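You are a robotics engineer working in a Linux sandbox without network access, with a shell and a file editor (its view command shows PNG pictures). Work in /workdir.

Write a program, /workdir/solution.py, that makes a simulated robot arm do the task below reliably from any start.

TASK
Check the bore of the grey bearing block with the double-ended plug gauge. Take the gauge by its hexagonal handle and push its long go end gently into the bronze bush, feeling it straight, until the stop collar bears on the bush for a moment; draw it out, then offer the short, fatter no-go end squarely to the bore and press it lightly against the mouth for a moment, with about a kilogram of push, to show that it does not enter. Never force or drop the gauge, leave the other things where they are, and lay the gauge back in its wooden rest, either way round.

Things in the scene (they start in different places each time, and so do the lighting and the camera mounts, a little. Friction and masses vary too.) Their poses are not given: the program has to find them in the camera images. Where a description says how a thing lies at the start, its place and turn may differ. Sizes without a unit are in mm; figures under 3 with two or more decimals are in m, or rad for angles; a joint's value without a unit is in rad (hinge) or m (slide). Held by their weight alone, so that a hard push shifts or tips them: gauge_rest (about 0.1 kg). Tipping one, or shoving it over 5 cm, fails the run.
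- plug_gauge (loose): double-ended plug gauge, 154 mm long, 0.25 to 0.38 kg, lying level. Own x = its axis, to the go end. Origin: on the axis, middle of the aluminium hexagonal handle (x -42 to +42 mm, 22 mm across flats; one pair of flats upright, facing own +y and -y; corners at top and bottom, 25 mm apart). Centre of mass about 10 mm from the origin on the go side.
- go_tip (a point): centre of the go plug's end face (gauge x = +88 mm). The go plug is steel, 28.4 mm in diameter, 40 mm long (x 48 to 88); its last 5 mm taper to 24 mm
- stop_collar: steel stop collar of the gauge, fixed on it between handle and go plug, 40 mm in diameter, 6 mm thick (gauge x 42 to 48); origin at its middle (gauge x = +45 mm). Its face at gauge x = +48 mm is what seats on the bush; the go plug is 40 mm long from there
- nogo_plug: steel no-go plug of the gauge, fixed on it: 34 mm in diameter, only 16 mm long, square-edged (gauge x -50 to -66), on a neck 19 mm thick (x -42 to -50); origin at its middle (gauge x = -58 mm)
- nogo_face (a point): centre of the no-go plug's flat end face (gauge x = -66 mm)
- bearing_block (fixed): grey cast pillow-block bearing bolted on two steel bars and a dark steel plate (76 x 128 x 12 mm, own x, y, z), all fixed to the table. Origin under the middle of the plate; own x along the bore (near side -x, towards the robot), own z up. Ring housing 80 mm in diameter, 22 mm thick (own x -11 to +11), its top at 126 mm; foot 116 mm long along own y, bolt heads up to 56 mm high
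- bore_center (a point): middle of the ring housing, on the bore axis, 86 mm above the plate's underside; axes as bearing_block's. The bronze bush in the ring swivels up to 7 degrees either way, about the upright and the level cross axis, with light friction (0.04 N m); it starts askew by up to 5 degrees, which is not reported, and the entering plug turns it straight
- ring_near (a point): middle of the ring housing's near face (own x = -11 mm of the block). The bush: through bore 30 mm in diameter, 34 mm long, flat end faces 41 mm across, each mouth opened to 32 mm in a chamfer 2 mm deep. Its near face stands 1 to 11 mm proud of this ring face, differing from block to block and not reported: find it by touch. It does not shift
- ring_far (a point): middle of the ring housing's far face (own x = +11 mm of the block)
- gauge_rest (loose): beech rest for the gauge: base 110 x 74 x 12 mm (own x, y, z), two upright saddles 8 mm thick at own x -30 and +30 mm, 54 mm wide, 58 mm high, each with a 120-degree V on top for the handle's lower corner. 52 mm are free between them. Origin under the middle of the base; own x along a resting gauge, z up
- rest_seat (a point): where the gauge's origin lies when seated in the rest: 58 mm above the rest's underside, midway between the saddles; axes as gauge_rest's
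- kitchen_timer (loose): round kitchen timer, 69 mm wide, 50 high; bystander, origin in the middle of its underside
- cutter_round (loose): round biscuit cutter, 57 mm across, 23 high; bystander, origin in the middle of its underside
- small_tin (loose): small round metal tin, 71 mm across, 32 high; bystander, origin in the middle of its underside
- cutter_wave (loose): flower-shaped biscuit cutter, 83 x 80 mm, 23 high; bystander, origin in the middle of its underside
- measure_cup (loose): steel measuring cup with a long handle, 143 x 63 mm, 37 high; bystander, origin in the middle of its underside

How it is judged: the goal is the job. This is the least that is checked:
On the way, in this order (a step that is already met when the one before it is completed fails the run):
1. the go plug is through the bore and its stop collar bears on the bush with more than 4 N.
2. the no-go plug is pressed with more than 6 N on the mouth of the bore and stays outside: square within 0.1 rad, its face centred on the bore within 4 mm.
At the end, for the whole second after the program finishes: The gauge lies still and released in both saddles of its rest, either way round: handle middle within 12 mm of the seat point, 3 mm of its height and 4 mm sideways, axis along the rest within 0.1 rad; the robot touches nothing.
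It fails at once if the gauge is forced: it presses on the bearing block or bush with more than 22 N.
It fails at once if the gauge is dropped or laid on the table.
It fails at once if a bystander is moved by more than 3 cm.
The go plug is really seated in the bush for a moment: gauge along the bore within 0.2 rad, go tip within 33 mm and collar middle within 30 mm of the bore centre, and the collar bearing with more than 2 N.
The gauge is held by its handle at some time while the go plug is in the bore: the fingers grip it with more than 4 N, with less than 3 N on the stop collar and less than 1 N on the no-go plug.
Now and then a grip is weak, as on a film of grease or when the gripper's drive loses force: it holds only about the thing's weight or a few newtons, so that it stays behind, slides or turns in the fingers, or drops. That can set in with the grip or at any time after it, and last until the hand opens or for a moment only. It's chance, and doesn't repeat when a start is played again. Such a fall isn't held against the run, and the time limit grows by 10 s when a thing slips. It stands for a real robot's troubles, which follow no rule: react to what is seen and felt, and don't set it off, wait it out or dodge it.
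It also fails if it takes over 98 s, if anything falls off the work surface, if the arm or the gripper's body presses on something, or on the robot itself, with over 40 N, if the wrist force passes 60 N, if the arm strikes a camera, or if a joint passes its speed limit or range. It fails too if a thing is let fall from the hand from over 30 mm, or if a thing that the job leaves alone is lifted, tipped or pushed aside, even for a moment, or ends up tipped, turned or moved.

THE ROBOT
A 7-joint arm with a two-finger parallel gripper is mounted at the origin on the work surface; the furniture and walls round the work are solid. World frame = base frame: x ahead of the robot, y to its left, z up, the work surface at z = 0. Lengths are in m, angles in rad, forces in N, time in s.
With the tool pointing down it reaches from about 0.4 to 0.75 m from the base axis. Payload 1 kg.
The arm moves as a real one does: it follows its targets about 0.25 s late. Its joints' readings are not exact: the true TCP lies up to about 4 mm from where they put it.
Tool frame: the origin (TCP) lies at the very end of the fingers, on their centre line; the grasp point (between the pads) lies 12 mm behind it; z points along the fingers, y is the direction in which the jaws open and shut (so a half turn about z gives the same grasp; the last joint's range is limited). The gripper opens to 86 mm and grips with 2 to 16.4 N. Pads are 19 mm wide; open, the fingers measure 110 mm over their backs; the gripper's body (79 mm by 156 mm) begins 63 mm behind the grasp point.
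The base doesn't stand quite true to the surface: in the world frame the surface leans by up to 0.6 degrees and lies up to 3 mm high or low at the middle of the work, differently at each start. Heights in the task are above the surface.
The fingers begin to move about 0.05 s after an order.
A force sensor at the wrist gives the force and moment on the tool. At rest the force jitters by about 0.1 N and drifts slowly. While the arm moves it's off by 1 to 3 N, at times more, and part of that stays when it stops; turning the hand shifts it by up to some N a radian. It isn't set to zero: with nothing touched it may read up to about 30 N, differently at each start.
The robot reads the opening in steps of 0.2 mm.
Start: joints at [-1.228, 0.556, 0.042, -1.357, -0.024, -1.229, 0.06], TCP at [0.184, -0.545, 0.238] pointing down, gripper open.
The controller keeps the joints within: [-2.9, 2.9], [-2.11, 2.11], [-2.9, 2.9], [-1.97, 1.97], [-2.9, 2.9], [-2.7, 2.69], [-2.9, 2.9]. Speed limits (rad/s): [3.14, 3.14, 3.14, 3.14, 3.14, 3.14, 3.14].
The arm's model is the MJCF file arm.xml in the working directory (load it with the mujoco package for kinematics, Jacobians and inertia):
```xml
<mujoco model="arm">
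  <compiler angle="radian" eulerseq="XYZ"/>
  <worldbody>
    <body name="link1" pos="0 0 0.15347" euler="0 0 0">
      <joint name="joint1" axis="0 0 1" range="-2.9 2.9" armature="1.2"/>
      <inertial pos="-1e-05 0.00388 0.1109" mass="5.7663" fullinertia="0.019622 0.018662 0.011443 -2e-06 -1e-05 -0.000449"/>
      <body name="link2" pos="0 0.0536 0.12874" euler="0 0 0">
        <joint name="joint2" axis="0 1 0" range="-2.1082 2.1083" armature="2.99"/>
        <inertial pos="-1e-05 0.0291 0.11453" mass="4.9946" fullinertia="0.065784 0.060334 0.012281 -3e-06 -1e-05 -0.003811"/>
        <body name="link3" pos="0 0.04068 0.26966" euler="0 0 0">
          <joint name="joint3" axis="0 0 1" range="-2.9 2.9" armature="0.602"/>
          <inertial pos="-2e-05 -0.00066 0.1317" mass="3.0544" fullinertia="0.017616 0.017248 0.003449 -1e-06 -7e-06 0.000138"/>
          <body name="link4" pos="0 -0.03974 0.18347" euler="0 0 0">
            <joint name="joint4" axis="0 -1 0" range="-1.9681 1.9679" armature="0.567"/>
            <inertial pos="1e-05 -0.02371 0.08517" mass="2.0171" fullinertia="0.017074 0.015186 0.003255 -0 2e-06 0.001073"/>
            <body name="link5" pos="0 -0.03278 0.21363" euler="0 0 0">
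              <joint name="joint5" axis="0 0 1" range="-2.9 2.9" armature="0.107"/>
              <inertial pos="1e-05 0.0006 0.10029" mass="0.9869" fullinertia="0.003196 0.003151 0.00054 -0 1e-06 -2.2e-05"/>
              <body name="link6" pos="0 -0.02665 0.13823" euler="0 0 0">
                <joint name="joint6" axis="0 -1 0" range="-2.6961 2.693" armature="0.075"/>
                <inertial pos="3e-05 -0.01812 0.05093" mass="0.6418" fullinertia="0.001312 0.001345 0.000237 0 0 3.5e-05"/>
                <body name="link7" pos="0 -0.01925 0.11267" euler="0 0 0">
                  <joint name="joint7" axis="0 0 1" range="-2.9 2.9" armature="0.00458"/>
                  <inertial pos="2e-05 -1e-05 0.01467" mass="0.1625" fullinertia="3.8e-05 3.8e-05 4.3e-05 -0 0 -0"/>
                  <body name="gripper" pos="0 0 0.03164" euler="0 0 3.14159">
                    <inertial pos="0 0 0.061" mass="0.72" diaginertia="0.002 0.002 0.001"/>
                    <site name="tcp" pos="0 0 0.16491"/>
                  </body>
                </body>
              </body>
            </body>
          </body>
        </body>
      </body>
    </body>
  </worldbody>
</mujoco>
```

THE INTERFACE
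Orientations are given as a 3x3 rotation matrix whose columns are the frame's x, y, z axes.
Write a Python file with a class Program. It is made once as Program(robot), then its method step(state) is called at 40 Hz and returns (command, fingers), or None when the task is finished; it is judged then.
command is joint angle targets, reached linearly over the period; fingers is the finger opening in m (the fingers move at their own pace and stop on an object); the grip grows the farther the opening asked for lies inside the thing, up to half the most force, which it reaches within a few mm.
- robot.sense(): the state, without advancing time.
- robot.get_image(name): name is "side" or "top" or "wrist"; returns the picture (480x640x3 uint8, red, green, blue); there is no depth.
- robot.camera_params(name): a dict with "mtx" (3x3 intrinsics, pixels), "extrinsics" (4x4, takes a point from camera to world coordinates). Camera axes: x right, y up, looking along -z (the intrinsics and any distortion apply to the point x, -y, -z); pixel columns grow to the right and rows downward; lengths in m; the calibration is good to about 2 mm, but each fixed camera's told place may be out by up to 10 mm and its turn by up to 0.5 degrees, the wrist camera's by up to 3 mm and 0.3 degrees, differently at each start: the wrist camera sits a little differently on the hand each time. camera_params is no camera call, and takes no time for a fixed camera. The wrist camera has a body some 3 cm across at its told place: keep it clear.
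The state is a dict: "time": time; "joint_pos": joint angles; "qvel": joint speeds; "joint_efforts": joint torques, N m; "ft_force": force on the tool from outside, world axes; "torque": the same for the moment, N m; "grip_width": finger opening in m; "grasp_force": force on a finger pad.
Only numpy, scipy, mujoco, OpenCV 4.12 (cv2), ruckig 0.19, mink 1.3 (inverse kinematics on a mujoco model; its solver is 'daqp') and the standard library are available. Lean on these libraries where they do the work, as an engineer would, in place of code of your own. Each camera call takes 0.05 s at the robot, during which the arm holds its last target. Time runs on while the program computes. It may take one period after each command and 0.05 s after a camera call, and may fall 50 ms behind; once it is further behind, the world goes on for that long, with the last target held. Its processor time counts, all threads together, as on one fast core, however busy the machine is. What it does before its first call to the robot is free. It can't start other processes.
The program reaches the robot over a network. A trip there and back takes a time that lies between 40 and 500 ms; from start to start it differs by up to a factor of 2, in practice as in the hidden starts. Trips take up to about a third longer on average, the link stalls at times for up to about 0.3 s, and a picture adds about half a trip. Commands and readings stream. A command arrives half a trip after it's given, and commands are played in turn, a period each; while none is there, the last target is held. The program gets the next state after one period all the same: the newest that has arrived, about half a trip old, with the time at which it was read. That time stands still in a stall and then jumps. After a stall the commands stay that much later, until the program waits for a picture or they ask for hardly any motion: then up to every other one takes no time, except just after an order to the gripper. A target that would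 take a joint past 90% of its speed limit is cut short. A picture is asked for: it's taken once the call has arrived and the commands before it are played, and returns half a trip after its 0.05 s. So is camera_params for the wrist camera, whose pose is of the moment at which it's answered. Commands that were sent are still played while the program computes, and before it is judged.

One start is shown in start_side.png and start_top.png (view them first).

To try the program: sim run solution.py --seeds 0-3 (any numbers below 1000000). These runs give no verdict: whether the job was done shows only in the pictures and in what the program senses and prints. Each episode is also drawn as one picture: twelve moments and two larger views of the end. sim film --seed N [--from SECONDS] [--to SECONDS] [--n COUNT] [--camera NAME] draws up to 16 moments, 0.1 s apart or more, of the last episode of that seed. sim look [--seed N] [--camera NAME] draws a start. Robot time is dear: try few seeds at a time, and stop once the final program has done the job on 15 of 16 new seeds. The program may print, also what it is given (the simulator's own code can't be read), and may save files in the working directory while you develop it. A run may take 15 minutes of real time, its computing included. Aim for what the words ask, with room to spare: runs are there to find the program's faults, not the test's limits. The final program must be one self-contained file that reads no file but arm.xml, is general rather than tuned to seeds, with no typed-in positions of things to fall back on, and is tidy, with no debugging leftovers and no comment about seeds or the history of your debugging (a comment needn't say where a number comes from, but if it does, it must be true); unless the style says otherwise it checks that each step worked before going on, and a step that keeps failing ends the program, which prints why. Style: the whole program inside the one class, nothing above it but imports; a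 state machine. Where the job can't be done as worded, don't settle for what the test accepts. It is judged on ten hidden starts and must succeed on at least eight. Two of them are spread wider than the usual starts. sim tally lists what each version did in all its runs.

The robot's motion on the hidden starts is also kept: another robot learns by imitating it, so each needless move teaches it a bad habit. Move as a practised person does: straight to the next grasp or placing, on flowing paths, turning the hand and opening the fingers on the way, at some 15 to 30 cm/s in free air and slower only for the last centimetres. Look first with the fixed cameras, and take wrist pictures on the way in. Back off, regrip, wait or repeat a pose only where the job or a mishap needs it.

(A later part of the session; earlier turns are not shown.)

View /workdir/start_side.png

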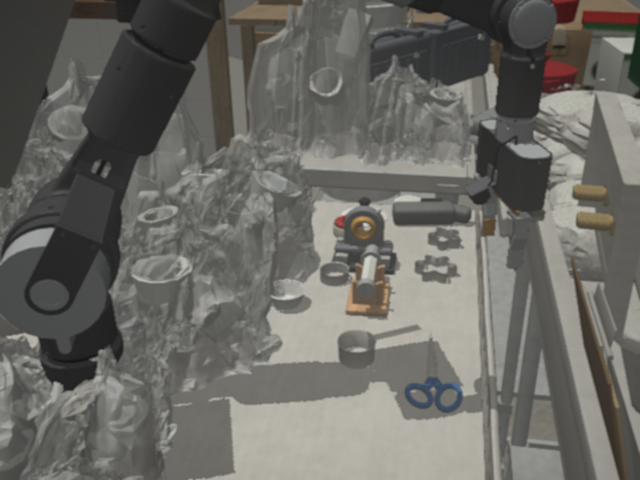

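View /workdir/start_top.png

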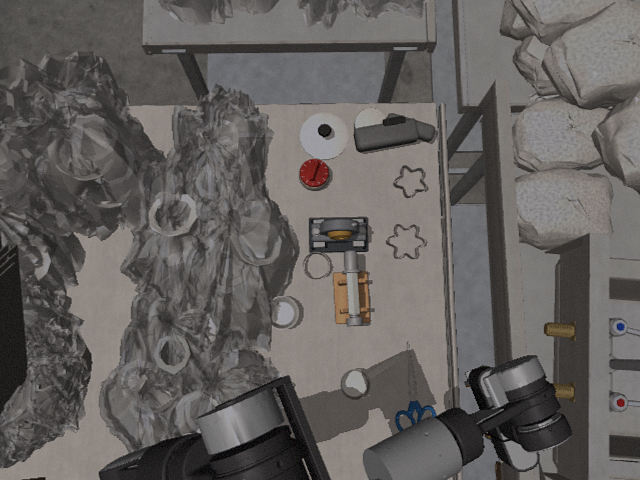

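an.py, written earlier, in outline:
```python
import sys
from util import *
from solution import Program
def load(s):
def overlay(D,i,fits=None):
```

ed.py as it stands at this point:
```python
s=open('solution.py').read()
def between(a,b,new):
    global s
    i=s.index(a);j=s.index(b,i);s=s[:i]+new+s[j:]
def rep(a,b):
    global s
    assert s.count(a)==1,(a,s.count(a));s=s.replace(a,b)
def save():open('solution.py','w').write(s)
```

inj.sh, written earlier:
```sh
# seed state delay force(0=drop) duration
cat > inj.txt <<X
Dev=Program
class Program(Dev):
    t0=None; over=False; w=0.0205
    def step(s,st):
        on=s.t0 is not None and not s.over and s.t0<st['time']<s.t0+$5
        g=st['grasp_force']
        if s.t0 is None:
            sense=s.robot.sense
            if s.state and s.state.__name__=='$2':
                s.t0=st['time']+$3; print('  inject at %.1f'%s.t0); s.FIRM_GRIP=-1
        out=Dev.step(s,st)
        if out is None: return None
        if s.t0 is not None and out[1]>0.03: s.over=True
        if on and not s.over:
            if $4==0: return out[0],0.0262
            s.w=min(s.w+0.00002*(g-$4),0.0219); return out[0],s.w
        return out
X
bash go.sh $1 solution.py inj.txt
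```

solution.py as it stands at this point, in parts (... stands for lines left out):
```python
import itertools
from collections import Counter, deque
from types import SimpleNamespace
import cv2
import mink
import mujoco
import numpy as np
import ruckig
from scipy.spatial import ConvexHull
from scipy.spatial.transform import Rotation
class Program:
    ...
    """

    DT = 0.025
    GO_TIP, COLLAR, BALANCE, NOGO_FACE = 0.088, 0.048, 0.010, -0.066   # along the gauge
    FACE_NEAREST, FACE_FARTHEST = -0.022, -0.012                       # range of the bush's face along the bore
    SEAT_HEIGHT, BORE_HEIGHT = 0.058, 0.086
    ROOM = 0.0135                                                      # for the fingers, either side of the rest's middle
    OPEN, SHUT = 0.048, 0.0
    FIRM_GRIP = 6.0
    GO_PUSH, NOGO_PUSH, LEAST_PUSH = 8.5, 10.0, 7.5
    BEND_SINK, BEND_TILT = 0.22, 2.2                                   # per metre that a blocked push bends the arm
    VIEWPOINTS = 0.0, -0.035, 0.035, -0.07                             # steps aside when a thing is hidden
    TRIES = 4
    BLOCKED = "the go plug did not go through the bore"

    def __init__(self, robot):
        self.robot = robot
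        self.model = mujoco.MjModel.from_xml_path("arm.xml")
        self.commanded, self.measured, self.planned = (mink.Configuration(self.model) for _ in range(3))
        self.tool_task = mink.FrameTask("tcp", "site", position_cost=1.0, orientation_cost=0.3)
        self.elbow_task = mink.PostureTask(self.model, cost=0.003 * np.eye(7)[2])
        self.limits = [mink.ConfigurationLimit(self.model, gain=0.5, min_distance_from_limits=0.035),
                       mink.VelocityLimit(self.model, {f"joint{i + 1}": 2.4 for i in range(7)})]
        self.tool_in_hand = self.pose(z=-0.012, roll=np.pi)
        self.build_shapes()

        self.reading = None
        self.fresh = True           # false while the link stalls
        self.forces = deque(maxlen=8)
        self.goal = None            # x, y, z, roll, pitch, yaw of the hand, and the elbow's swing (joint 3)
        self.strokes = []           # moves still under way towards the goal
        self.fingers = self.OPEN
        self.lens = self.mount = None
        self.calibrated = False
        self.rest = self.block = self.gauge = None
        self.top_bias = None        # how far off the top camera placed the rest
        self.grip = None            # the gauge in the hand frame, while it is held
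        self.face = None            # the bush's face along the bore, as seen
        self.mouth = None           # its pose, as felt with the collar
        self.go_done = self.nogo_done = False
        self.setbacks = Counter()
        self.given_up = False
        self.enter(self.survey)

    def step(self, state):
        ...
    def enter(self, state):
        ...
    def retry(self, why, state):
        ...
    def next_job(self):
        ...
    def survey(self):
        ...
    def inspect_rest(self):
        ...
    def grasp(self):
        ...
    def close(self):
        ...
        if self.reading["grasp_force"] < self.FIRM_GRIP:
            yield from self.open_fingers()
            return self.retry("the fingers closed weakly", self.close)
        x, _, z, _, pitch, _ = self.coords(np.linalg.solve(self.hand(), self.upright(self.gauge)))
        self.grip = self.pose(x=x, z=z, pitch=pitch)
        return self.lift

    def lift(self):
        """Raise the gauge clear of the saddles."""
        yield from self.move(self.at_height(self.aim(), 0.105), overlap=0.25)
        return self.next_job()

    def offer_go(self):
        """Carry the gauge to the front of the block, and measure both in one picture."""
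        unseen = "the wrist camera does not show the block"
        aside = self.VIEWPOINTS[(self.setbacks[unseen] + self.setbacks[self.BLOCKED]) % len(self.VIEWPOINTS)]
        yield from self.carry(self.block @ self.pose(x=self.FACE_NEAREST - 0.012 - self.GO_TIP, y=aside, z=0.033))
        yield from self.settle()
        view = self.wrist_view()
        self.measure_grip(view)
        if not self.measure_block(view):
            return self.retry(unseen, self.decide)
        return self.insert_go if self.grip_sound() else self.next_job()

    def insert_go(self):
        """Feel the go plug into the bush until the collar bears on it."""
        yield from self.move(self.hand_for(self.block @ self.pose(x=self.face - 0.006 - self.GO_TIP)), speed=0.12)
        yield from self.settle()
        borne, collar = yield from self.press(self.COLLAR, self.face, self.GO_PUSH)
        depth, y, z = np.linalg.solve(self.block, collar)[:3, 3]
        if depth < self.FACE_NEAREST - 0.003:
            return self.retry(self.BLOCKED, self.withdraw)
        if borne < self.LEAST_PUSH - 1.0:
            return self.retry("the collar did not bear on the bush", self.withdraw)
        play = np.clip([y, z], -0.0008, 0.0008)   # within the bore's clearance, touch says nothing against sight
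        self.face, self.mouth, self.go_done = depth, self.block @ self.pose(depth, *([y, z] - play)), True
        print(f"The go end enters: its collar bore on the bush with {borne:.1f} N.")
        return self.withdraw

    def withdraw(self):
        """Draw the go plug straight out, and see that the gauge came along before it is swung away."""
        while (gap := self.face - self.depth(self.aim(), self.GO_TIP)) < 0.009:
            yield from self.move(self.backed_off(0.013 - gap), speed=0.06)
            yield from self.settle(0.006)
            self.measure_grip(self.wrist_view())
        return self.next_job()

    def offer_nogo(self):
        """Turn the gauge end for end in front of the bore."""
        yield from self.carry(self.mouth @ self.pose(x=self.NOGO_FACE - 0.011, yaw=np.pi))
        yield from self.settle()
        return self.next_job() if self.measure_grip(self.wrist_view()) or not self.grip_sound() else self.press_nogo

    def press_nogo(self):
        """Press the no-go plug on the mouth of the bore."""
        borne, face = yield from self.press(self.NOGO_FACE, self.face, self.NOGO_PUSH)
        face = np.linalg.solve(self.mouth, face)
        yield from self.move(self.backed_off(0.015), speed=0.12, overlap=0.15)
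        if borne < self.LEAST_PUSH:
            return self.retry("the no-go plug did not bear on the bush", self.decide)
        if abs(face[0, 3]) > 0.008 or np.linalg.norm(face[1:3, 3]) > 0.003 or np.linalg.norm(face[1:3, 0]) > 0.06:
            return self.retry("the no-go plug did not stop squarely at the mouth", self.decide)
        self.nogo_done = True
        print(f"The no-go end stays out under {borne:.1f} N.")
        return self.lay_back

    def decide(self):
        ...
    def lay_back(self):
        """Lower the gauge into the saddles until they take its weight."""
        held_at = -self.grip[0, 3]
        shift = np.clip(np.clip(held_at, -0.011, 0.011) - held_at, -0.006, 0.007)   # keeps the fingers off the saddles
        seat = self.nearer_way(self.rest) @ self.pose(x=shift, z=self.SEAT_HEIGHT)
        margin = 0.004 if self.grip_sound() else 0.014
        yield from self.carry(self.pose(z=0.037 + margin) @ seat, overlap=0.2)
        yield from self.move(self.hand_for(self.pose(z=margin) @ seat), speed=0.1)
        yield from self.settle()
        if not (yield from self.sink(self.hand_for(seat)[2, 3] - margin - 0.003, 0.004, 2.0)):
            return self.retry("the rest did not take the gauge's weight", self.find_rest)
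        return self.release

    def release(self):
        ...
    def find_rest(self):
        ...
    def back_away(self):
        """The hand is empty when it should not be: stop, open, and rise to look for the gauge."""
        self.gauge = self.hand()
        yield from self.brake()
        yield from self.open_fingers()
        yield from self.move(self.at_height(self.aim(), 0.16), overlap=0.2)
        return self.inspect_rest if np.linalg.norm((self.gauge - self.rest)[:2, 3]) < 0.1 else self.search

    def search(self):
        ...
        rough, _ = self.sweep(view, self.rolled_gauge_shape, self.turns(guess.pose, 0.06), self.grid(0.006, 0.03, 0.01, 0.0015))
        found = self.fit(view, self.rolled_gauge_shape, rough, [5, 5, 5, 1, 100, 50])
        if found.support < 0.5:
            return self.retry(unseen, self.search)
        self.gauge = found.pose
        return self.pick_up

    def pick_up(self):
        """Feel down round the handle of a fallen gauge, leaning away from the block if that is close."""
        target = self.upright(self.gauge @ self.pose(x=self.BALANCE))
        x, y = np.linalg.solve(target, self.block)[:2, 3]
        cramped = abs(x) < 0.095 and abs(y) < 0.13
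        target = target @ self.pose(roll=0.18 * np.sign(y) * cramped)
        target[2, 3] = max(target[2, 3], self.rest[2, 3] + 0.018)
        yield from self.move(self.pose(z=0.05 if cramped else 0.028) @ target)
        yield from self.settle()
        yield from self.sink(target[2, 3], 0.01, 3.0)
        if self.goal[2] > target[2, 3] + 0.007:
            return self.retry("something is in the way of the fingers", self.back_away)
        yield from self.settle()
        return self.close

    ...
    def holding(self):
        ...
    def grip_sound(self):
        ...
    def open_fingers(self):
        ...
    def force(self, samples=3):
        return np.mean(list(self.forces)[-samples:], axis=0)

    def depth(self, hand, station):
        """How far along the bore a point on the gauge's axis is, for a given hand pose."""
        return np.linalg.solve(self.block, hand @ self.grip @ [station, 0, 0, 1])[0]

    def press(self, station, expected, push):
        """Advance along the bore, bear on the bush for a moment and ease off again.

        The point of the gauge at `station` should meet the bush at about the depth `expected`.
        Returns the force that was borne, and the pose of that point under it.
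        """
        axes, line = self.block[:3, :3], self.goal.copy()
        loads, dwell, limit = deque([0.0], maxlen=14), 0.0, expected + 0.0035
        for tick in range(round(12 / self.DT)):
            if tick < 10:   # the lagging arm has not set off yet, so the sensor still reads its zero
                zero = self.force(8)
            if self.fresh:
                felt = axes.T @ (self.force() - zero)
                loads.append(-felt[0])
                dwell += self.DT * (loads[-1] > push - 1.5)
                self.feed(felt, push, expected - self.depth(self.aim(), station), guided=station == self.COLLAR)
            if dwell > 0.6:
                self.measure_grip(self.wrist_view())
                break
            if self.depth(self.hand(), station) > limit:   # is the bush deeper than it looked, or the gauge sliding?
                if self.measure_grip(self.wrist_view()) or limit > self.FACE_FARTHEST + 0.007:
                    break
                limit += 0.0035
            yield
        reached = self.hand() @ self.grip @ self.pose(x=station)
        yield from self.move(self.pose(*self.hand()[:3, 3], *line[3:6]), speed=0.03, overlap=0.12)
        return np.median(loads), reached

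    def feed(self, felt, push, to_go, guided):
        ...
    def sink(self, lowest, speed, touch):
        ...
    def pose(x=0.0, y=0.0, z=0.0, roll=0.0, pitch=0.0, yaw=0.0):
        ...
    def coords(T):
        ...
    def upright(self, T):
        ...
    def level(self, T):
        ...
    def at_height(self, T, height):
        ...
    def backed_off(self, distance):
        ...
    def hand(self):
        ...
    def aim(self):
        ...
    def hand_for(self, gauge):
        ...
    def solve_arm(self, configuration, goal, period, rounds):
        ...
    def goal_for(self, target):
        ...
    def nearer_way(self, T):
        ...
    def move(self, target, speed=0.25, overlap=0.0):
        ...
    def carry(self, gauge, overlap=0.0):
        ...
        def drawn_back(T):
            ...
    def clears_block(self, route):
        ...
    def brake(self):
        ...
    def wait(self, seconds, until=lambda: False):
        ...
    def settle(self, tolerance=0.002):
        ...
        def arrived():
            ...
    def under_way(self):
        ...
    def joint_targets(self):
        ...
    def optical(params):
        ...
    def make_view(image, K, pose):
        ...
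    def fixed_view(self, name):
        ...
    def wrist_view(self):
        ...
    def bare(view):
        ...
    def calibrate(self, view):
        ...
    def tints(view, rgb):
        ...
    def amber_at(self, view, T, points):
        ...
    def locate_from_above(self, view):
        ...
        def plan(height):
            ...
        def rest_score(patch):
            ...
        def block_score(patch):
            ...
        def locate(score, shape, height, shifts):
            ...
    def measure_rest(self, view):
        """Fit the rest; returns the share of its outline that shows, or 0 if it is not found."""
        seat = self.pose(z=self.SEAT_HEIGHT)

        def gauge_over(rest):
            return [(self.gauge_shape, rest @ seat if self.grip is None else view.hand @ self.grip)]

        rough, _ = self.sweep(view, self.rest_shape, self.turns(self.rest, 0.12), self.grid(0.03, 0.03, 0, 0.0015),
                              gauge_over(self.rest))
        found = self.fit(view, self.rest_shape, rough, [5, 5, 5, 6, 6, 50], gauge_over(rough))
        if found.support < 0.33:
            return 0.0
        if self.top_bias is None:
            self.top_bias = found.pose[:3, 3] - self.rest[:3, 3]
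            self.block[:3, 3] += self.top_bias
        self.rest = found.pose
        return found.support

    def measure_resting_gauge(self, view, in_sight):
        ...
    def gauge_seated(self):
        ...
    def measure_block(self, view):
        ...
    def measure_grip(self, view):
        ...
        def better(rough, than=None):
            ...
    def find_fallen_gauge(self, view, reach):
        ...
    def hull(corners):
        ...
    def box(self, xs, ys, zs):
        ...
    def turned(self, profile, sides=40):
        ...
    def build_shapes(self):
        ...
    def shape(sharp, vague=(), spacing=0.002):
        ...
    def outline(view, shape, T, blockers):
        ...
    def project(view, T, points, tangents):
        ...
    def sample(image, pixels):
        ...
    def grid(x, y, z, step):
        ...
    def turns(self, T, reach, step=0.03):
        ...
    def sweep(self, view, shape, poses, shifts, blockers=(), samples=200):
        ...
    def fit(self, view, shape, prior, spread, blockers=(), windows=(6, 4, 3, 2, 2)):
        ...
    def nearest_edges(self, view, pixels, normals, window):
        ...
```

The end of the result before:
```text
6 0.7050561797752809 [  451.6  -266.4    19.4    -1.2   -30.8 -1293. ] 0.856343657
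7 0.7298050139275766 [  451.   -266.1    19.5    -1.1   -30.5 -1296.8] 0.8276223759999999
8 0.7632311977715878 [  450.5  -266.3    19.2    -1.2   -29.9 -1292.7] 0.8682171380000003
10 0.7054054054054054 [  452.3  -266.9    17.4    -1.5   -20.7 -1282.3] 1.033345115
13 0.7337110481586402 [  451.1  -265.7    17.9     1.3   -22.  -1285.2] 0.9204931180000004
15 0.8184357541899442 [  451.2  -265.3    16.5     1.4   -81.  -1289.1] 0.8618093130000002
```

```bash
cd /workdir; bash inj.sh 102 offer_nogo 1.0 0 0.4; bash inj.sh 104 lay_back 0.5 0 0.4; bash inj.sh 107 press_nogo 0 1.7 99;  bash inj.sh 103 insert_go 1.5 1.4 99
```

```text
seed 102: ran (39.19 s, 1.21 s of it while the program computed)
  peaks (forces smoothed over 0.04 s; joint_speed as a share of its limit): {'wrist_N': 10.37, 'joint_speed': 0.7}
      dbg exp -13.2 borne 8.4 [-13.2   0.1  -0.1   3.   -1.3  -2.2] grip [-9.5 -0.1 -4.8]
    The go end enters: its collar bore on the bush with 8.4 N.
      inject at 14.2
    14.8 s: the gauge slipped out of the fingers
      dbg down -4.0 False
      dbg exp -13.2 borne 9.5 [ -13.4   -0.1   -0.1   -5.   -12.6 3136.9] grip [-10.3   0.9  -9.5]
    The no-go end stays out under 9.5 N.
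      dbg down 0.7 True
    The gauge is back in its rest.
seed 102 drawn, picture: /workdir/pics/film_25_102.png
1 run
seed 104: ran (53.93 s, 3.46 s of it while the program computed)
  peaks (forces smoothed over 0.04 s; joint_speed as a share of its limit): {'wrist_N': 10.72, 'joint_speed': 0.58}
      dbg exp -14.6 borne 8.4 [-14.7  -0.1   0.2   1.8   2.6  -2. ] grip [-10.    0.5   3.9]
    The go end enters: its collar bore on the bush with 8.4 N.
      dbg exp -14.7 borne 9.7 [ -14.4    0.3   -0.6   -5.7   -4.5 3138.5] grip [-10.    0.9   2. ]
    The no-go end stays out under 9.7 N.
      inject at 20.9
    21.7 s: the gauge slipped out of the fingers
    24.4 s: the gauge is not in its rest
      dbg down 8.8 True
    31.6 s: something is in the way of the fingers
    34.0 s: the gauge is not in its rest
      dbg down 6.4 True
    40.7 s: something is in the way of the fingers
    43.3 s: the gauge is not in its rest
      dbg down 6.7 True
    50.1 s: something is in the way of the fingers
    52.6 s: the gauge is not in its rest
    Giving up: the gauge is not in its rest, 4 times.
seed 104 drawn, picture: /workdir/pics/film_26_104.png
1 run
seed 107: ran (53.11 s, 0.41 s of it while the program computed)
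  peaks (forces smoothed over 0.04 s; joint_speed as a share of its limit): {'wrist_N': 10.1, 'joint_speed': 0.58}
      dbg exp -18.0 borne 7.9 [ -12.3   -0.2   -0.8    4.  -132.2   -3.7] grip [  -4.1   -7.6 -130.1]
    The go end enters: its collar bore on the bush with 7.9 N.
    13.6 s: the gauge is loose or has shifted in the fingers
      dbg down 10.3 True
    22.8 s: the gauge slipped out of the fingers
      inject at 30.3
      dbg exp -12.3 borne 5.8 [ -17.6   -0.6    1.7   -1.1   32.9 3139. ] grip [-0.3 -2.2 25.5]
    34.0 s: the no-go plug did not bear on the bush
    34.0 s: the gauge is loose or has shifted in the fingers
      dbg down 11.2 True
      dbg exp -12.3 borne 9.5 [ -18.1   -0.2   -2.4   -4.3  -14.8 3140.5] grip [-10.2  -0.5  -1.1]
    The no-go end stays out under 9.5 N.
      dbg down 0.2 True
    The gauge is back in its rest.
seed 107 drawn, picture: /workdir/pics/film_27_107.png
1 run
seed 103: ran (35.46 s, 0.26 s of it while the program computed)
  peaks (forces smoothed over 0.04 s; joint_speed as a share of its limit): {'wrist_N': 10.34, 'joint_speed': 0.58}
      inject at 8.0
      dbg exp -18.9 borne 6.8 [-12.7  -0.    2.1   3.  -13.7  -3.5] grip [-10.1   0.3   4.2]
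    The go end enters: its collar bore on the bush with 6.8 N.
    15.1 s: the gauge is loose or has shifted in the fingers
      dbg down 12.9 True
      dbg exp -12.7 borne 9.2 [  -18.7     0.2     0.5    -5.1     0.1 -3141.3] grip [-9.9  0.3 14.7]
    The no-go end stays out under 9.2 N.
      dbg down 0.8 True
    The gauge is back in its rest.
seed 103 drawn, picture: /workdir/pics/film_28_103.png
1 run
```

```bash
cd /workdir; python an.py 103 | sed -n 7,22p; python an.py 104 | grep -v rolled | tail -12;  python an.py 107 6 28 | head -32; python -c "
from an import *
O=[]
for s,I in ((107,(3,4,5)),(103,(3,4,5,6)),(104,(7,9))):
  D=load(s);O+=[overlay(D,i,[f for f in D['fits'] if sum(g[0]==i for g in D['fits'])==1]) for i in I]
cv2.imwrite('s.png',tile(O))"
```

View /workdir/s.png

View /workdir/t.png

```text
1 inspect_rest gauge_shape 0.78 [ 444.5 -267.2   55.7   -1.2    2.4   80.3] [ -3.3 -17.8 -64.6  -1.1   2.4 -16.4]
1 inspect_rest gauge_shape 0.76 [ 444.4 -267.2   56.6   -1.3   12.4   80.6] [ -3.3 -17.8 -63.7  -1.1  12.3 -16. ]
1 inspect_rest gauge_shape 0.47 [  436.3  -267.9    57.      1.2     4.5 -3058. ] [ -11.5  -17.8  -63.3    1.1    4.6 3128.5]
2 offer_go gauge_shape 0.78 [ 491.8 -294.6  117.8   -1.5   10.2  213.5] [-9.9 -0.   1.  -0.   9.7  0.1]
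2 offer_go block_shape 0.73 [ 613.8 -271.    83.2   -1.4    3.5  198. ] [114.3  -2.7 -33.5   0.1   3.  -15.4]
3 insert_go gauge_shape 0.53 [ 554.7 -282.8   86.4    1.7  -39.6  195.5] [ -8.1  -0.1   1.8  -0.  -29.    0.5]
3 insert_go gauge_shape 0.53 [ 547.9 -284.    83.6    1.7  -11.1  194.9] [-15.    0.1  -1.   -0.   -0.6  -0.1]
3 insert_go gauge_shape 0.53 [ 547.9 -284.    83.4    1.7  -14.2  194.8] [-15.    0.1  -1.2  -0.   -3.6  -0.2]
4 insert_go gauge_shape 0.58 [ 555.8 -282.6   86.5    3.   -53.1  195.7] [ -8.6  -0.1   2.    0.  -38.6   1.3]
4 insert_go gauge_shape 0.55 [ 548.7 -283.7   83.1    3.   -22.5  195.2] [-15.8   0.1  -1.4  -0.   -8.    0.8]
4 insert_go gauge_shape 0.58 [ 548.8 -283.7   82.6    3.   -31.3  194.9] [-15.7   0.1  -1.9  -0.  -16.8   0.5]
5 withdraw gauge_shape 0.35 [ 503.1 -292.7   84.6    0.7   -4.7  198.9] [-11.1  -0.1  -0.4   0.   -2.9   0.2]
5 withdraw gauge_shape 0.80 [ 495.5 -294.2   83.5    0.7  -20.2  198.8] [-18.8  -0.1  -1.5  -0.  -18.3   0.2]
6 inspect_rest rest_shape 0.86 [ 442.1 -268.2   -2.2   -4.    -0.1   86.1] [  -0.2   -0.6 -118.6   -4.1   -1.1    5.4]
6 inspect_rest gauge_shape 0.78 [ 437.  -268.3   56.1   -4.     1.4   84.4] [ -5.4  -0.3 -60.4  -4.1   0.3   3.7]
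6 inspect_rest gauge_shape 0.46 [ 442.7 -267.8   56.1   -4.     0.5   83.3] [  0.4  -0.3 -60.4  -4.1  -0.5   2.6]
1 inspect_rest gauge_shape 0.81 [ 401.5 -388.4   58.2   -1.2   28.1  -39.3] [  6.8  -4.1 -62.3  -0.6  28.7 -15.3]
1 inspect_rest gauge_shape 0.75 [ 400.2 -388.5   59.5    1.2   -9.9 3101.6] [   5.4   -4.2  -61.     0.6  -10.5 3125.6]
2 offer_go gauge_shape 0.81 [ 466.1 -330.8  121.2   -1.6    8.7 -147.8] [-10.   -0.1   1.3   0.   10.4   0.2]
2 offer_go block_shape 0.56 [ 589.5 -350.5   84.6   -1.5    7.1 -169.5] [114.9  -1.2 -35.5   0.    8.8 -21.5]
3 insert_go gauge_shape 0.75 [ 527.8 -339.8   85.4    1.8    9.  -171.3] [-9.9  0.1  0.5  0.   3.2  0.2]
4 withdraw gauge_shape 0.78 [ 476.8 -331.6   87.1   -0.5    6.6 -169.8] [-10.2  -0.1   1.4   0.    4.7   0.2]
5 offer_nogo gauge_shape 0.75 [ 498.8 -335.1   85.6    0.3  -11.7 2973.1] [-10.   -0.1   1.   -0.   -0.6   0.1]
6 press_nogo gauge_shape 0.77 [ 510.3 -336.3   84.9   -5.7  -12.1 2969.3] [-10.   -0.1   1.   -0.    1.5   0.3]
7 inspect_rest rest_shape 0.82 [ 393.4 -403.9   -0.8   -2.9   -7.7 3028.8] [   8.3   15.2 -121.1   -3.9   -8.1  -73.3]
10 inspect_rest rest_shape 0.83 [ 393.8 -404.6   -0.5   -8.4   -8.2 3032.7] [  -0.7    1.5 -120.    -8.1   -7.6    4.2]
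13 inspect_rest rest_shape 0.83 [ 393.4 -404.    -0.3  -11.3   -8.5 3033.3] [   1.    -0.4 -120.3  -11.7   -9.     0.7]
16 inspect_rest rest_shape 0.79 [ 393.4 -404.    -0.4  -13.2   -8.8 3032.9] [   0.5    0.2 -120.7  -13.7   -9.3   -0.4]
0 survey loaded_rest_shape 0.93 [ 421.8 -273.3    0.    -0.    -0.   -32.2] 
0 survey block_shape 0.81 [ 570.4 -285.7   86.    -0.     0.    99.2] 
1 inspect_rest pads 0.76 [ 420.5 -273.3  119.9   -0.1   -0.2  -33. ] [-1.   0.5 -0.5  0.2  0.1  0.5]
1 inspect_rest rest_shape 0.86 [ 420.3 -265.    -0.4   -5.1    3.   -44.4] [  -1.5    8.8 -120.7   -4.7    3.3  -11. ]
1 inspect_rest gauge_shape 0.82 [ 419.4 -264.6   58.1   -5.     5.9  -47.5] [ -2.4   9.2 -62.2  -4.7   6.2 -14. ]
1 inspect_rest gauge_shape 0.82 [ 419.4 -264.6   58.1   -5.     5.9  -47.4] [ -2.4   9.2 -62.2  -4.7   6.2 -14. ]
1 inspect_rest gauge_shape 0.51 [ 425.3 -264.9   58.3   -5.     2.2  -48. ] [  3.5   9.1 -62.   -4.7   2.5 -14.6]
1 inspect_rest gauge_shape 0.79 [ 419.3 -264.7   59.1   -5.    20.   -45.6] [ -2.5   9.1 -61.2  -4.7  20.3 -12.1]
1 inspect_rest gauge_shape 0.58 [ 411.9 -264.4   59.4    5.1   13.3 3092.2] [  -9.9    9.1  -61.     4.7   13.  3125.6]
2 offer_go gauge_shape 0.77 [ 447.2 -289.2  120.    -0.6    5.4   99.8] [-10.2  -0.    0.9   0.    5.7   0.9]
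2 offer_go block_shape 0.69 [ 570.  -279.3   85.     0.4    5.7   83.9] [112.9  -2.2 -34.1   1.    6.  -15.1]
3 insert_go gauge_shape 0.52 [ 503.4 -285.    84.8    3.9    1.6   80.5] [-11.   -0.1  -1.1  -0.   -1.9  -0.2]
3 insert_go gauge_shape 0.62 [ 510.2 -284.1   78.3    3.6 -126.6   82.3] [  -4.1    0.2   -7.6   -0.4 -130.1    2.1]
4 withdraw gauge_shape 0.41 [ 459.5 -288.8   79.9   -0.4 -106.5   83.3] [  -3.7    0.1   -6.5    0.  -109.    -0.1]
4 withdraw gauge_shape 0.75 [ 453.3 -289.3   80.2   -0.4  -90.    83.7] [-10.    0.1  -6.2  -0.  -92.5   0.3]
5 inspect_rest rest_shape 0.88 [ 420.  -264.9    0.6   -5.8    2.9  -49. ] [   0.2    0.2 -118.5   -5.9    1.2   -4.2]
5 inspect_rest gauge_shape 0.58 [ 414.9 -264.1   58.8   -5.7    2.5  -52.4] [ -5.    0.7 -60.3  -5.8   0.7  -7.6]
5 inspect_rest gauge_shape 0.79 [ 420.5 -264.4   58.4   -5.7    6.3  -51.3] [  0.6   0.7 -60.6  -5.8   4.5  -6.5]
5 inspect_rest gauge_shape 0.80 [ 420.6 -264.4   58.2   -5.7    8.1  -51. ] [  0.7   0.7 -60.8  -5.8   6.3  -6.2]
5 inspect_rest gauge_shape 0.82 [ 420.5 -264.5   59.4   -5.7   23.5  -48.9] [  0.6   0.6 -59.7  -5.8  21.8  -4.1]
5 inspect_rest gauge_shape 0.58 [ 411.6 -264.    59.     5.7  -34.9 3093.9] [  -8.3    0.7  -60.1    5.8  -33.1 3138.7]
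6 inspect_rest rest_shape 0.87 [ 417.7 -261.1    0.2   -5.7    4.4  -45.9] [  -3.1    3.7 -120.8   -5.5    5.3    3. ]
6 inspect_rest gauge_shape 0.60 [ 412.6 -260.3   58.3   -5.6    4.   -49.5] [ -8.2   4.2 -62.7  -5.4   4.8  -0.6]
6 inspect_rest gauge_shape 0.79 [ 418.1 -260.5   57.8   -5.6    7.8  -48.4] [ -2.6   4.3 -63.2  -5.4   8.7   0.5]
6 inspect_rest gauge_shape 0.52 [ 423.7 -260.7   57.9   -5.6    5.8  -49.5] [  2.9   4.3 -63.1  -5.4   6.7  -0.5]
6 inspect_rest gauge_shape 0.79 [ 418.  -260.6   58.7   -5.6   21.6  -46.3] [ -2.7   4.2 -62.3  -5.4  22.5   2.6]
6 inspect_rest gauge_shape 0.57 [ 409.7 -260.2   58.7    5.6  -22.4 3095.9] [  -11.1     4.2   -62.3     5.4   -23.3 -3138.3]
7 offer_nogo gauge_shape 0.83 [  480.6  -286.5    86.1     0.1   -14.6 -3055.1] [-9.6  0.   0.  -0.  -8.9  1.4]
8 press_nogo gauge_shape 0.32 [  496.5  -285.9    85.6    -1.1    30.1 -3059.6] [-10.1  -0.   -1.6  -0.   28.3   0.7]
8 press_nogo gauge_shape 0.79 [  486.7  -286.7    85.     -1.1    27.2 -3059.1] [-0.3 -0.  -2.2 -0.  25.5  1.2]
9 inspect_rest rest_shape 0.90 [ 417.7 -261.2    0.5    2.3   -5.2 3104.5] [  -0.5    0.4 -119.     2.9   -4.1    8.8]
9 inspect_rest gauge_shape 0.58 [ 422.6 -261.2   58.6    2.3   -6.3 3101.2] [ -5.3   0.2 -60.8   2.9  -5.2   5.4]
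```

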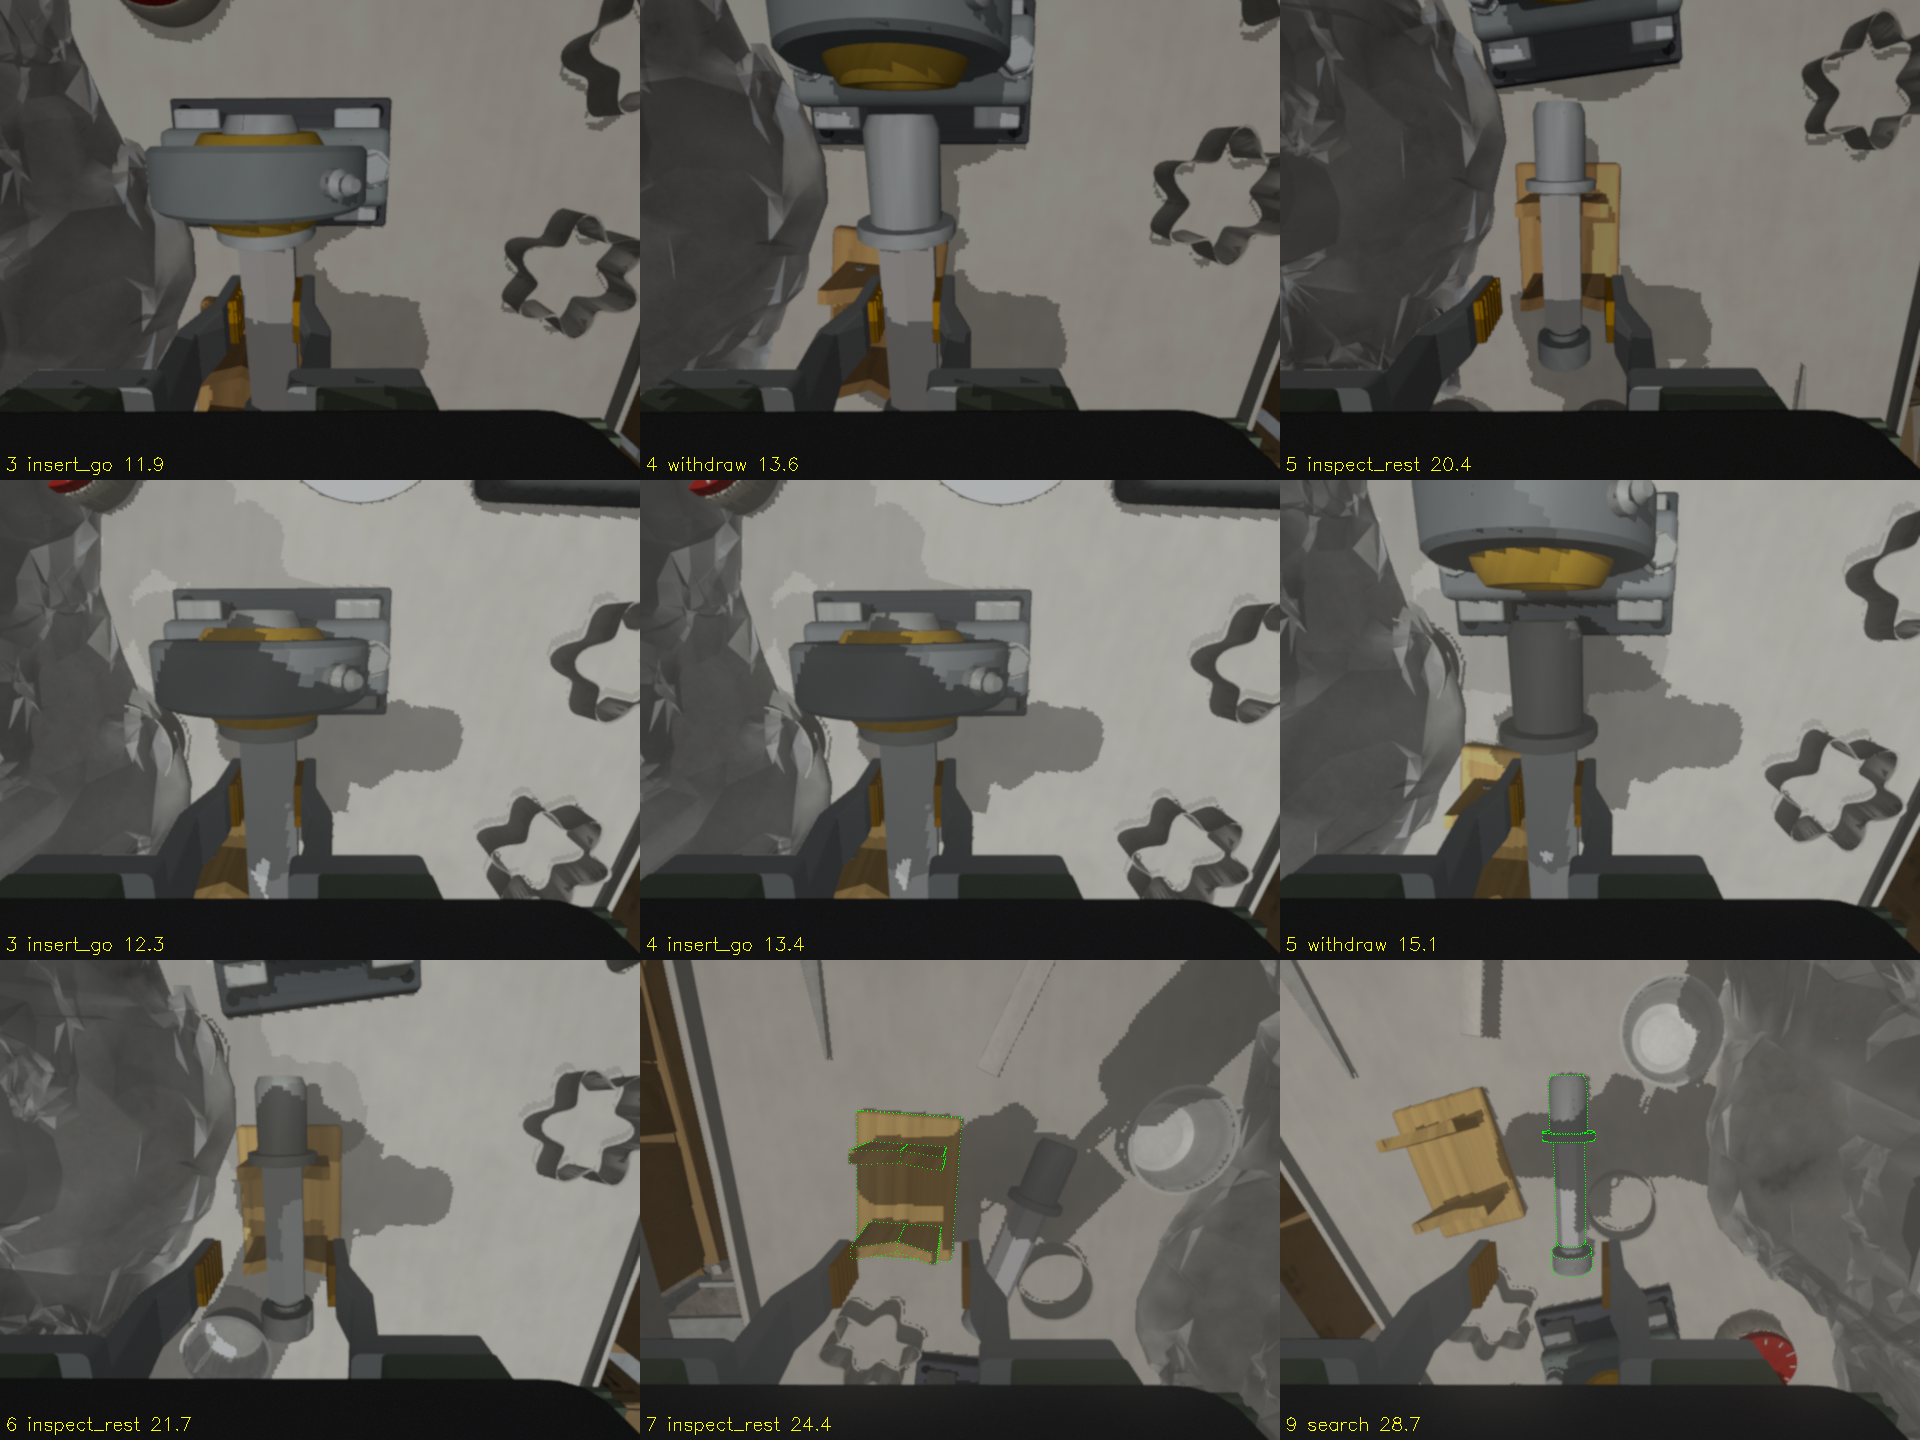

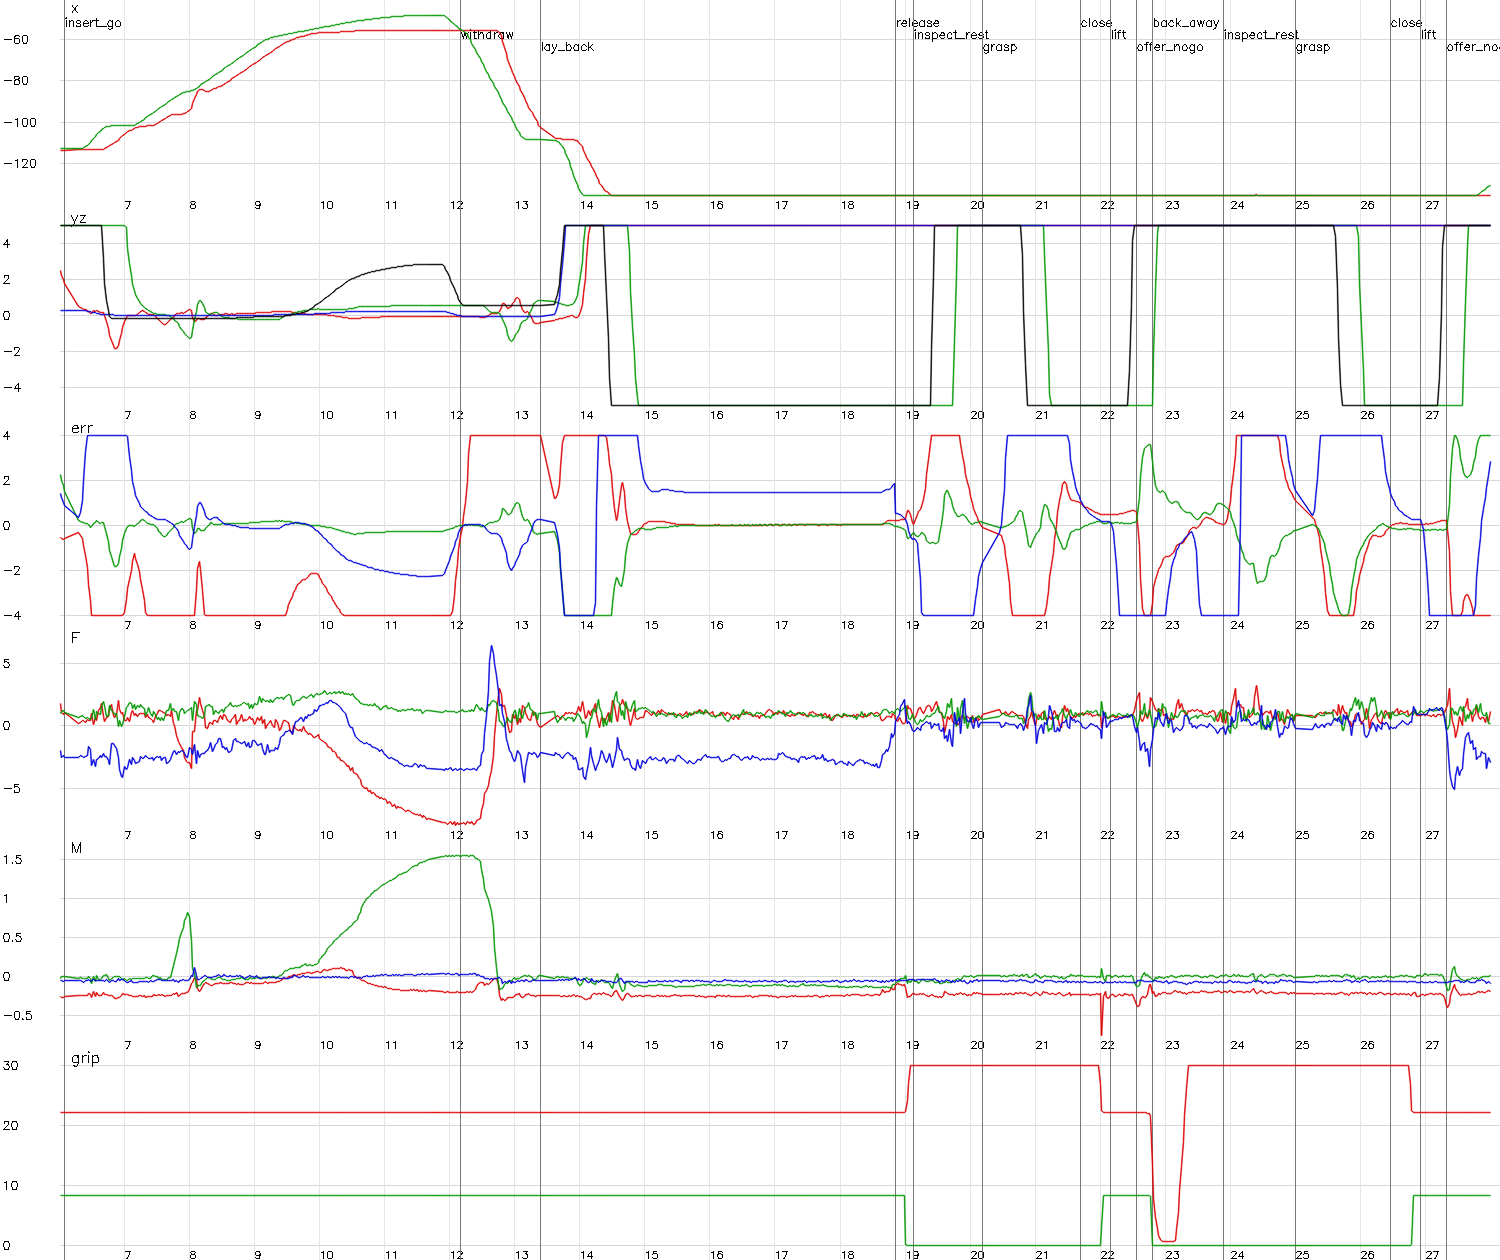

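```bash
cd /workdir; cat > e8.py <<'E'
from ed import *
between('    def lift(self)','    def offer_go','''    def lift(self):
        """Raise the gauge clear of the saddles; one that fell at the block is first freed from that."""
        tip = np.linalg.solve(self.block, self.aim() @ self.grip @ [self.GO_TIP, 0, 0, 1])[:3]
        if (abs(tip) < [0.032, 0.012, 0.012]).all():
            yield from self.move(self.hand_for(self.block @ self.pose(x=tip[0] - 0.002 - self.GO_TIP)), speed=0.015)
            yield from self.draw_out()
        else:
            under_bush = (abs(tip[:2]) < [0.035, 0.055]).all()
            yield from self.move(self.at_height(self.backed_off(0.03 * under_bush), 0.105), overlap=0.25)
        return self.next_job()

''')
between('        borne, collar = yield from','    def offer_nogo','''        self.borne = yield from self.press(self.COLLAR, self.GO_PUSH)
        return self.withdraw

    def withdraw(self):
        """Draw the go plug out. With the whole gauge in sight again, tell how deep its collar had come."""
        hand = self.hand()
        yield from self.ease_off()
        shifted = yield from self.draw_out()
        depth, y, z, _ = np.linalg.solve(self.block, hand @ self.grip @ [self.COLLAR, 0, 0, 1])
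        if depth < self.FACE_NEAREST - 0.003:
            return self.retry(self.BLOCKED, self.decide)
        if self.borne < self.GO_PUSH - self.PUSH_SLACK:
            return self.retry(self.NOT_BORNE, self.decide)
        if not shifted:
            self.face = depth
        off_centre = (not shifted) * ([y, z] - np.clip([y, z], -self.PLAY, self.PLAY))
        self.mouth, self.go_done = self.block @ self.pose(self.face, *off_centre), True
        print(f"The go end enters: its collar bore on the bush with {self.borne:.1f} N.")
        return self.next_job()

''')
between('        borne, face = yield from','        if abs(face[0, 3])','''        self.borne = yield from self.press(self.NOGO_FACE, self.NOGO_PUSH)
        self.measure_grip(self.wrist_view())
        face = np.linalg.solve(self.mouth, self.hand() @ self.grip @ self.pose(x=self.NOGO_FACE))
        yield from self.ease_off()
        yield from self.move(self.backed_off(0.015), speed=0.12, overlap=0.15)
        if self.borne < self.NOGO_PUSH - self.PUSH_SLACK:
            return self.retry(self.NOT_BORNE, self.decide)
''')
rep("stays out under {borne","stays out under {self.borne")
between('    def press(self','    def feed','''    def press(self, station, push):
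        """Advance along the bore until the gauge, at `station`, bears on the bush for a moment; returns the force."""
        loads, dwell = deque(maxlen=14), 0.0
        limit = self.face + 0.004 + 0.003 * self.setbacks[self.NOT_BORNE]   # any deeper, the gauge must be sliding
        self.unbent = self.goal[3:6].copy()
        for tick in range(round(12 / self.DT)):
            if tick < 10:   # the lagging arm has not set off yet, so the sensor still reads its zero
                zero = self.force(8)
            felt = self.block[:3, :3].T @ (self.force() - zero)
            loads.append(-felt[0])
            if self.fresh:
                dwell += self.DT * (loads[-1] > push - 1.5)
                self.feed(felt, push, self.face - self.depth(self.aim(), station), guided=station == self.COLLAR)
            if dwell > 0.6 or self.depth(self.hand(), station) > limit:
                break
            yield
        return np.median(loads)

    def ease_off(self):
        """Take the load off without moving the hand."""
        yield from self.move(self.pose(*self.hand()[:3, 3], *self.unbent), speed=0.03, overlap=0.12)

    def draw_out(self):
        """Back along the bore until the go plug is seen to be clear; returns whether the gauge shifted in the fingers."""
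        shifted = False
        while (gap := self.face - self.depth(self.aim(), self.GO_TIP)) < 0.008:
            yield from self.move(self.backed_off(0.013 - gap), speed=0.06)
            yield from self.settle(0.006)
            shifted |= self.measure_grip(self.wrist_view())
        return shifted

''')
rep('''        hand = self.hand()
        yield from self.ease_off()
        shifted = yield from self.draw_out()
''','''        hand = self.hand()
        self.face = min(self.face, max(self.depth(hand, self.COLLAR), self.FACE_NEAREST))
        yield from self.ease_off()
        shifted = yield from self.draw_out()
''')
rep("GO_PUSH, NOGO_PUSH, LEAST_PUSH = 8.5, 10.0, 7.5","GO_PUSH, NOGO_PUSH, PUSH_SLACK = 9.0, 10.0, 2.0")
rep('''go through the bore"
''','''go through the bore"
    NOT_BORNE = "the gauge did not bear firmly on the bush"
''')
rep("    ROOM =","    PLAY = 0.0008                                                      # of the go plug in the bore, each way\n    ROOM =")
rep("        self.go_done = self.nogo_done","""        self.unbent = None          # the hand's turn before the last press
        self.borne = 0.0            # the force of the last press
        self.go_done = self.nogo_done""")
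rep("# the bush's face along the bore, as seen","# the bush's face along the bore: first as seen, then as felt")
rep("# its pose, as felt with the collar","# its pose, once the collar has borne on it")
between('    def pick_up','        x, y = np.linalg.solve(target','''    def pick_up(self):
        """Feel down round the handle of a fallen gauge, leaning away from the block if that is close."""
        hindered = "something is in the way of the fingers"
        station = (self.BALANCE, 0.029, -0.010, -0.025)[self.setbacks[hindered]]
        target = self.upright(self.gauge @ self.pose(x=station))
        self.fingers = self.NARROW
''')
rep('''            return self.retry("something is in the way of the fingers", self.back_away)
''','''            yield from self.move(self.at_height(self.aim(), 0.16), overlap=0.2)
            return self.retry(hindered, self.search)
''')
rep("OPEN, SHUT = 0.048, 0.0","OPEN, NARROW, SHUT = 0.048, 0.034, 0.0")
rep("- margin - 0.003, 0.004, 2.0)","- margin - 0.003, 0.003 + 0.3 * margin, 2.0)")
rep("self.turns(self.rest, 0.12), self.grid(0.03, 0.03, 0, 0.0015),","self.turns(self.rest, turn), self.grid(reach, reach, 0, 0.0015),")
rep('''        seat = self.pose(z=self.SEAT_HEIGHT)

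''','''        seat = self.pose(z=self.SEAT_HEIGHT)
        reach, turn = (0.045, 0.45) if self.setbacks else (0.033, 0.12)   # a mishap may have shoved it

''')
save()
E
python e8.py; python - <<'E'
s=open('wrap.txt').read();a=s.index('    def press');b=s.index('    def sink')
s=s[:a]+'''    def press(s,station,push):
        b=yield from Base.press(s,station,push)
        print('  dbg exp %.1f borne %.1f'%(s.face*1e3,b),s.coords(np.linalg.solve(s.block,s.hand()@s.grip@s.pose(x=station)))*1e3,'grip',s.coords(s.grip)[::2]*1e3); return b
'''+s[b:];open('wrap.txt','w').write(s)
E
bash inj.sh 104 lay_back 0.5 0 0.4; bash inj.sh 103 insert_go 3.0 0 0.6; bash inj.sh 106 withdraw 1.0 0 0.5
```

```text
seed 104: ran (47.9 s, 3.17 s of it while the program computed)
  peaks (forces smoothed over 0.04 s; joint_speed as a share of its limit): {'wrist_N': 10.8, 'joint_speed': 0.58}
      dbg exp -14.6 borne 9.0 [-14.8  -0.1   0.3   2.7   3.3  -1.4] grip [-10.    0.3   5.9]
    The go end enters: its collar bore on the bush with 9.0 N.
      dbg exp -14.8 borne 9.6 [ -14.1    0.1   -0.4   -4.9   -3.2 3138.7] grip [-9.9  0.5  1. ]
    The no-go end stays out under 9.6 N.
      inject at 21.0
    21.8 s: the gauge slipped out of the fingers
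    24.4 s: the gauge is not in its rest
      dbg down 9.6 True
    32.4 s: something is in the way of the fingers
      dbg down -3.9 False
      dbg down 21.2 True
    The gauge is back in its rest.
seed 104 drawn, picture: /workdir/pics/film_29_104.png
1 run
seed 103: ran (51.05 s, 2.09 s of it while the program computed)
  peaks (forces smoothed over 0.04 s; joint_speed as a share of its limit): {'wrist_N': 10.42, 'joint_speed': 0.65}
      inject at 9.6
      dbg exp -18.9 borne 8.6 [-15.4   0.5   2.4   4.6  -8.1  -2.6] grip [-10.1   0.3   3.9]
    The go end enters: its collar bore on the bush with 8.6 N.
    14.1 s: the gauge is loose or has shifted in the fingers
      dbg down 14.2 True
    19.1 s: the gauge is not in its rest
      dbg down -3.7 False
    31.1 s: the gauge is loose or has shifted in the fingers
      dbg down 9.0 True
      dbg exp -18.9 borne 9.5 [ -18.8   -0.6    1.    -5.3    4.7 3137.3] grip [-9.6  0.1  3.5]
    The no-go end stays out under 9.5 N.
      dbg down 0.8 True
    The gauge is back in its rest.
seed 103 drawn, picture: /workdir/pics/film_30_103.png
1 run
seed 106: ran (52.68 s, 2.38 s of it while the program computed)
  peaks (forces smoothed over 0.04 s; joint_speed as a share of its limit): {'wrist_N': 10.82, 'joint_speed': 0.61}
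    5.5 s: the gauge slipped out of the fingers
      dbg exp -18.4 borne 8.9 [-20.2   0.3  -1.    6.    5.9  -1.9] grip [-9.8 -0.   1.6]
      inject at 17.1
    The go end enters: its collar bore on the bush with 8.9 N.
    17.9 s: the gauge slipped out of the fingers
    20.3 s: the gauge is not in its rest
      dbg down -3.7 False
    34.6 s: the gauge is loose or has shifted in the fingers
      dbg down 14.9 True
      dbg exp -20.2 borne 9.7 [ -19.7   -0.6    0.7   -5.2    4.9 3138. ] grip [-10.    0.1   4.6]
    The no-go end stays out under 9.7 N.
      dbg down 0.9 True
    The gauge is back in its rest.
seed 106 drawn, picture: /workdir/pics/film_31_106.png
1 run
```

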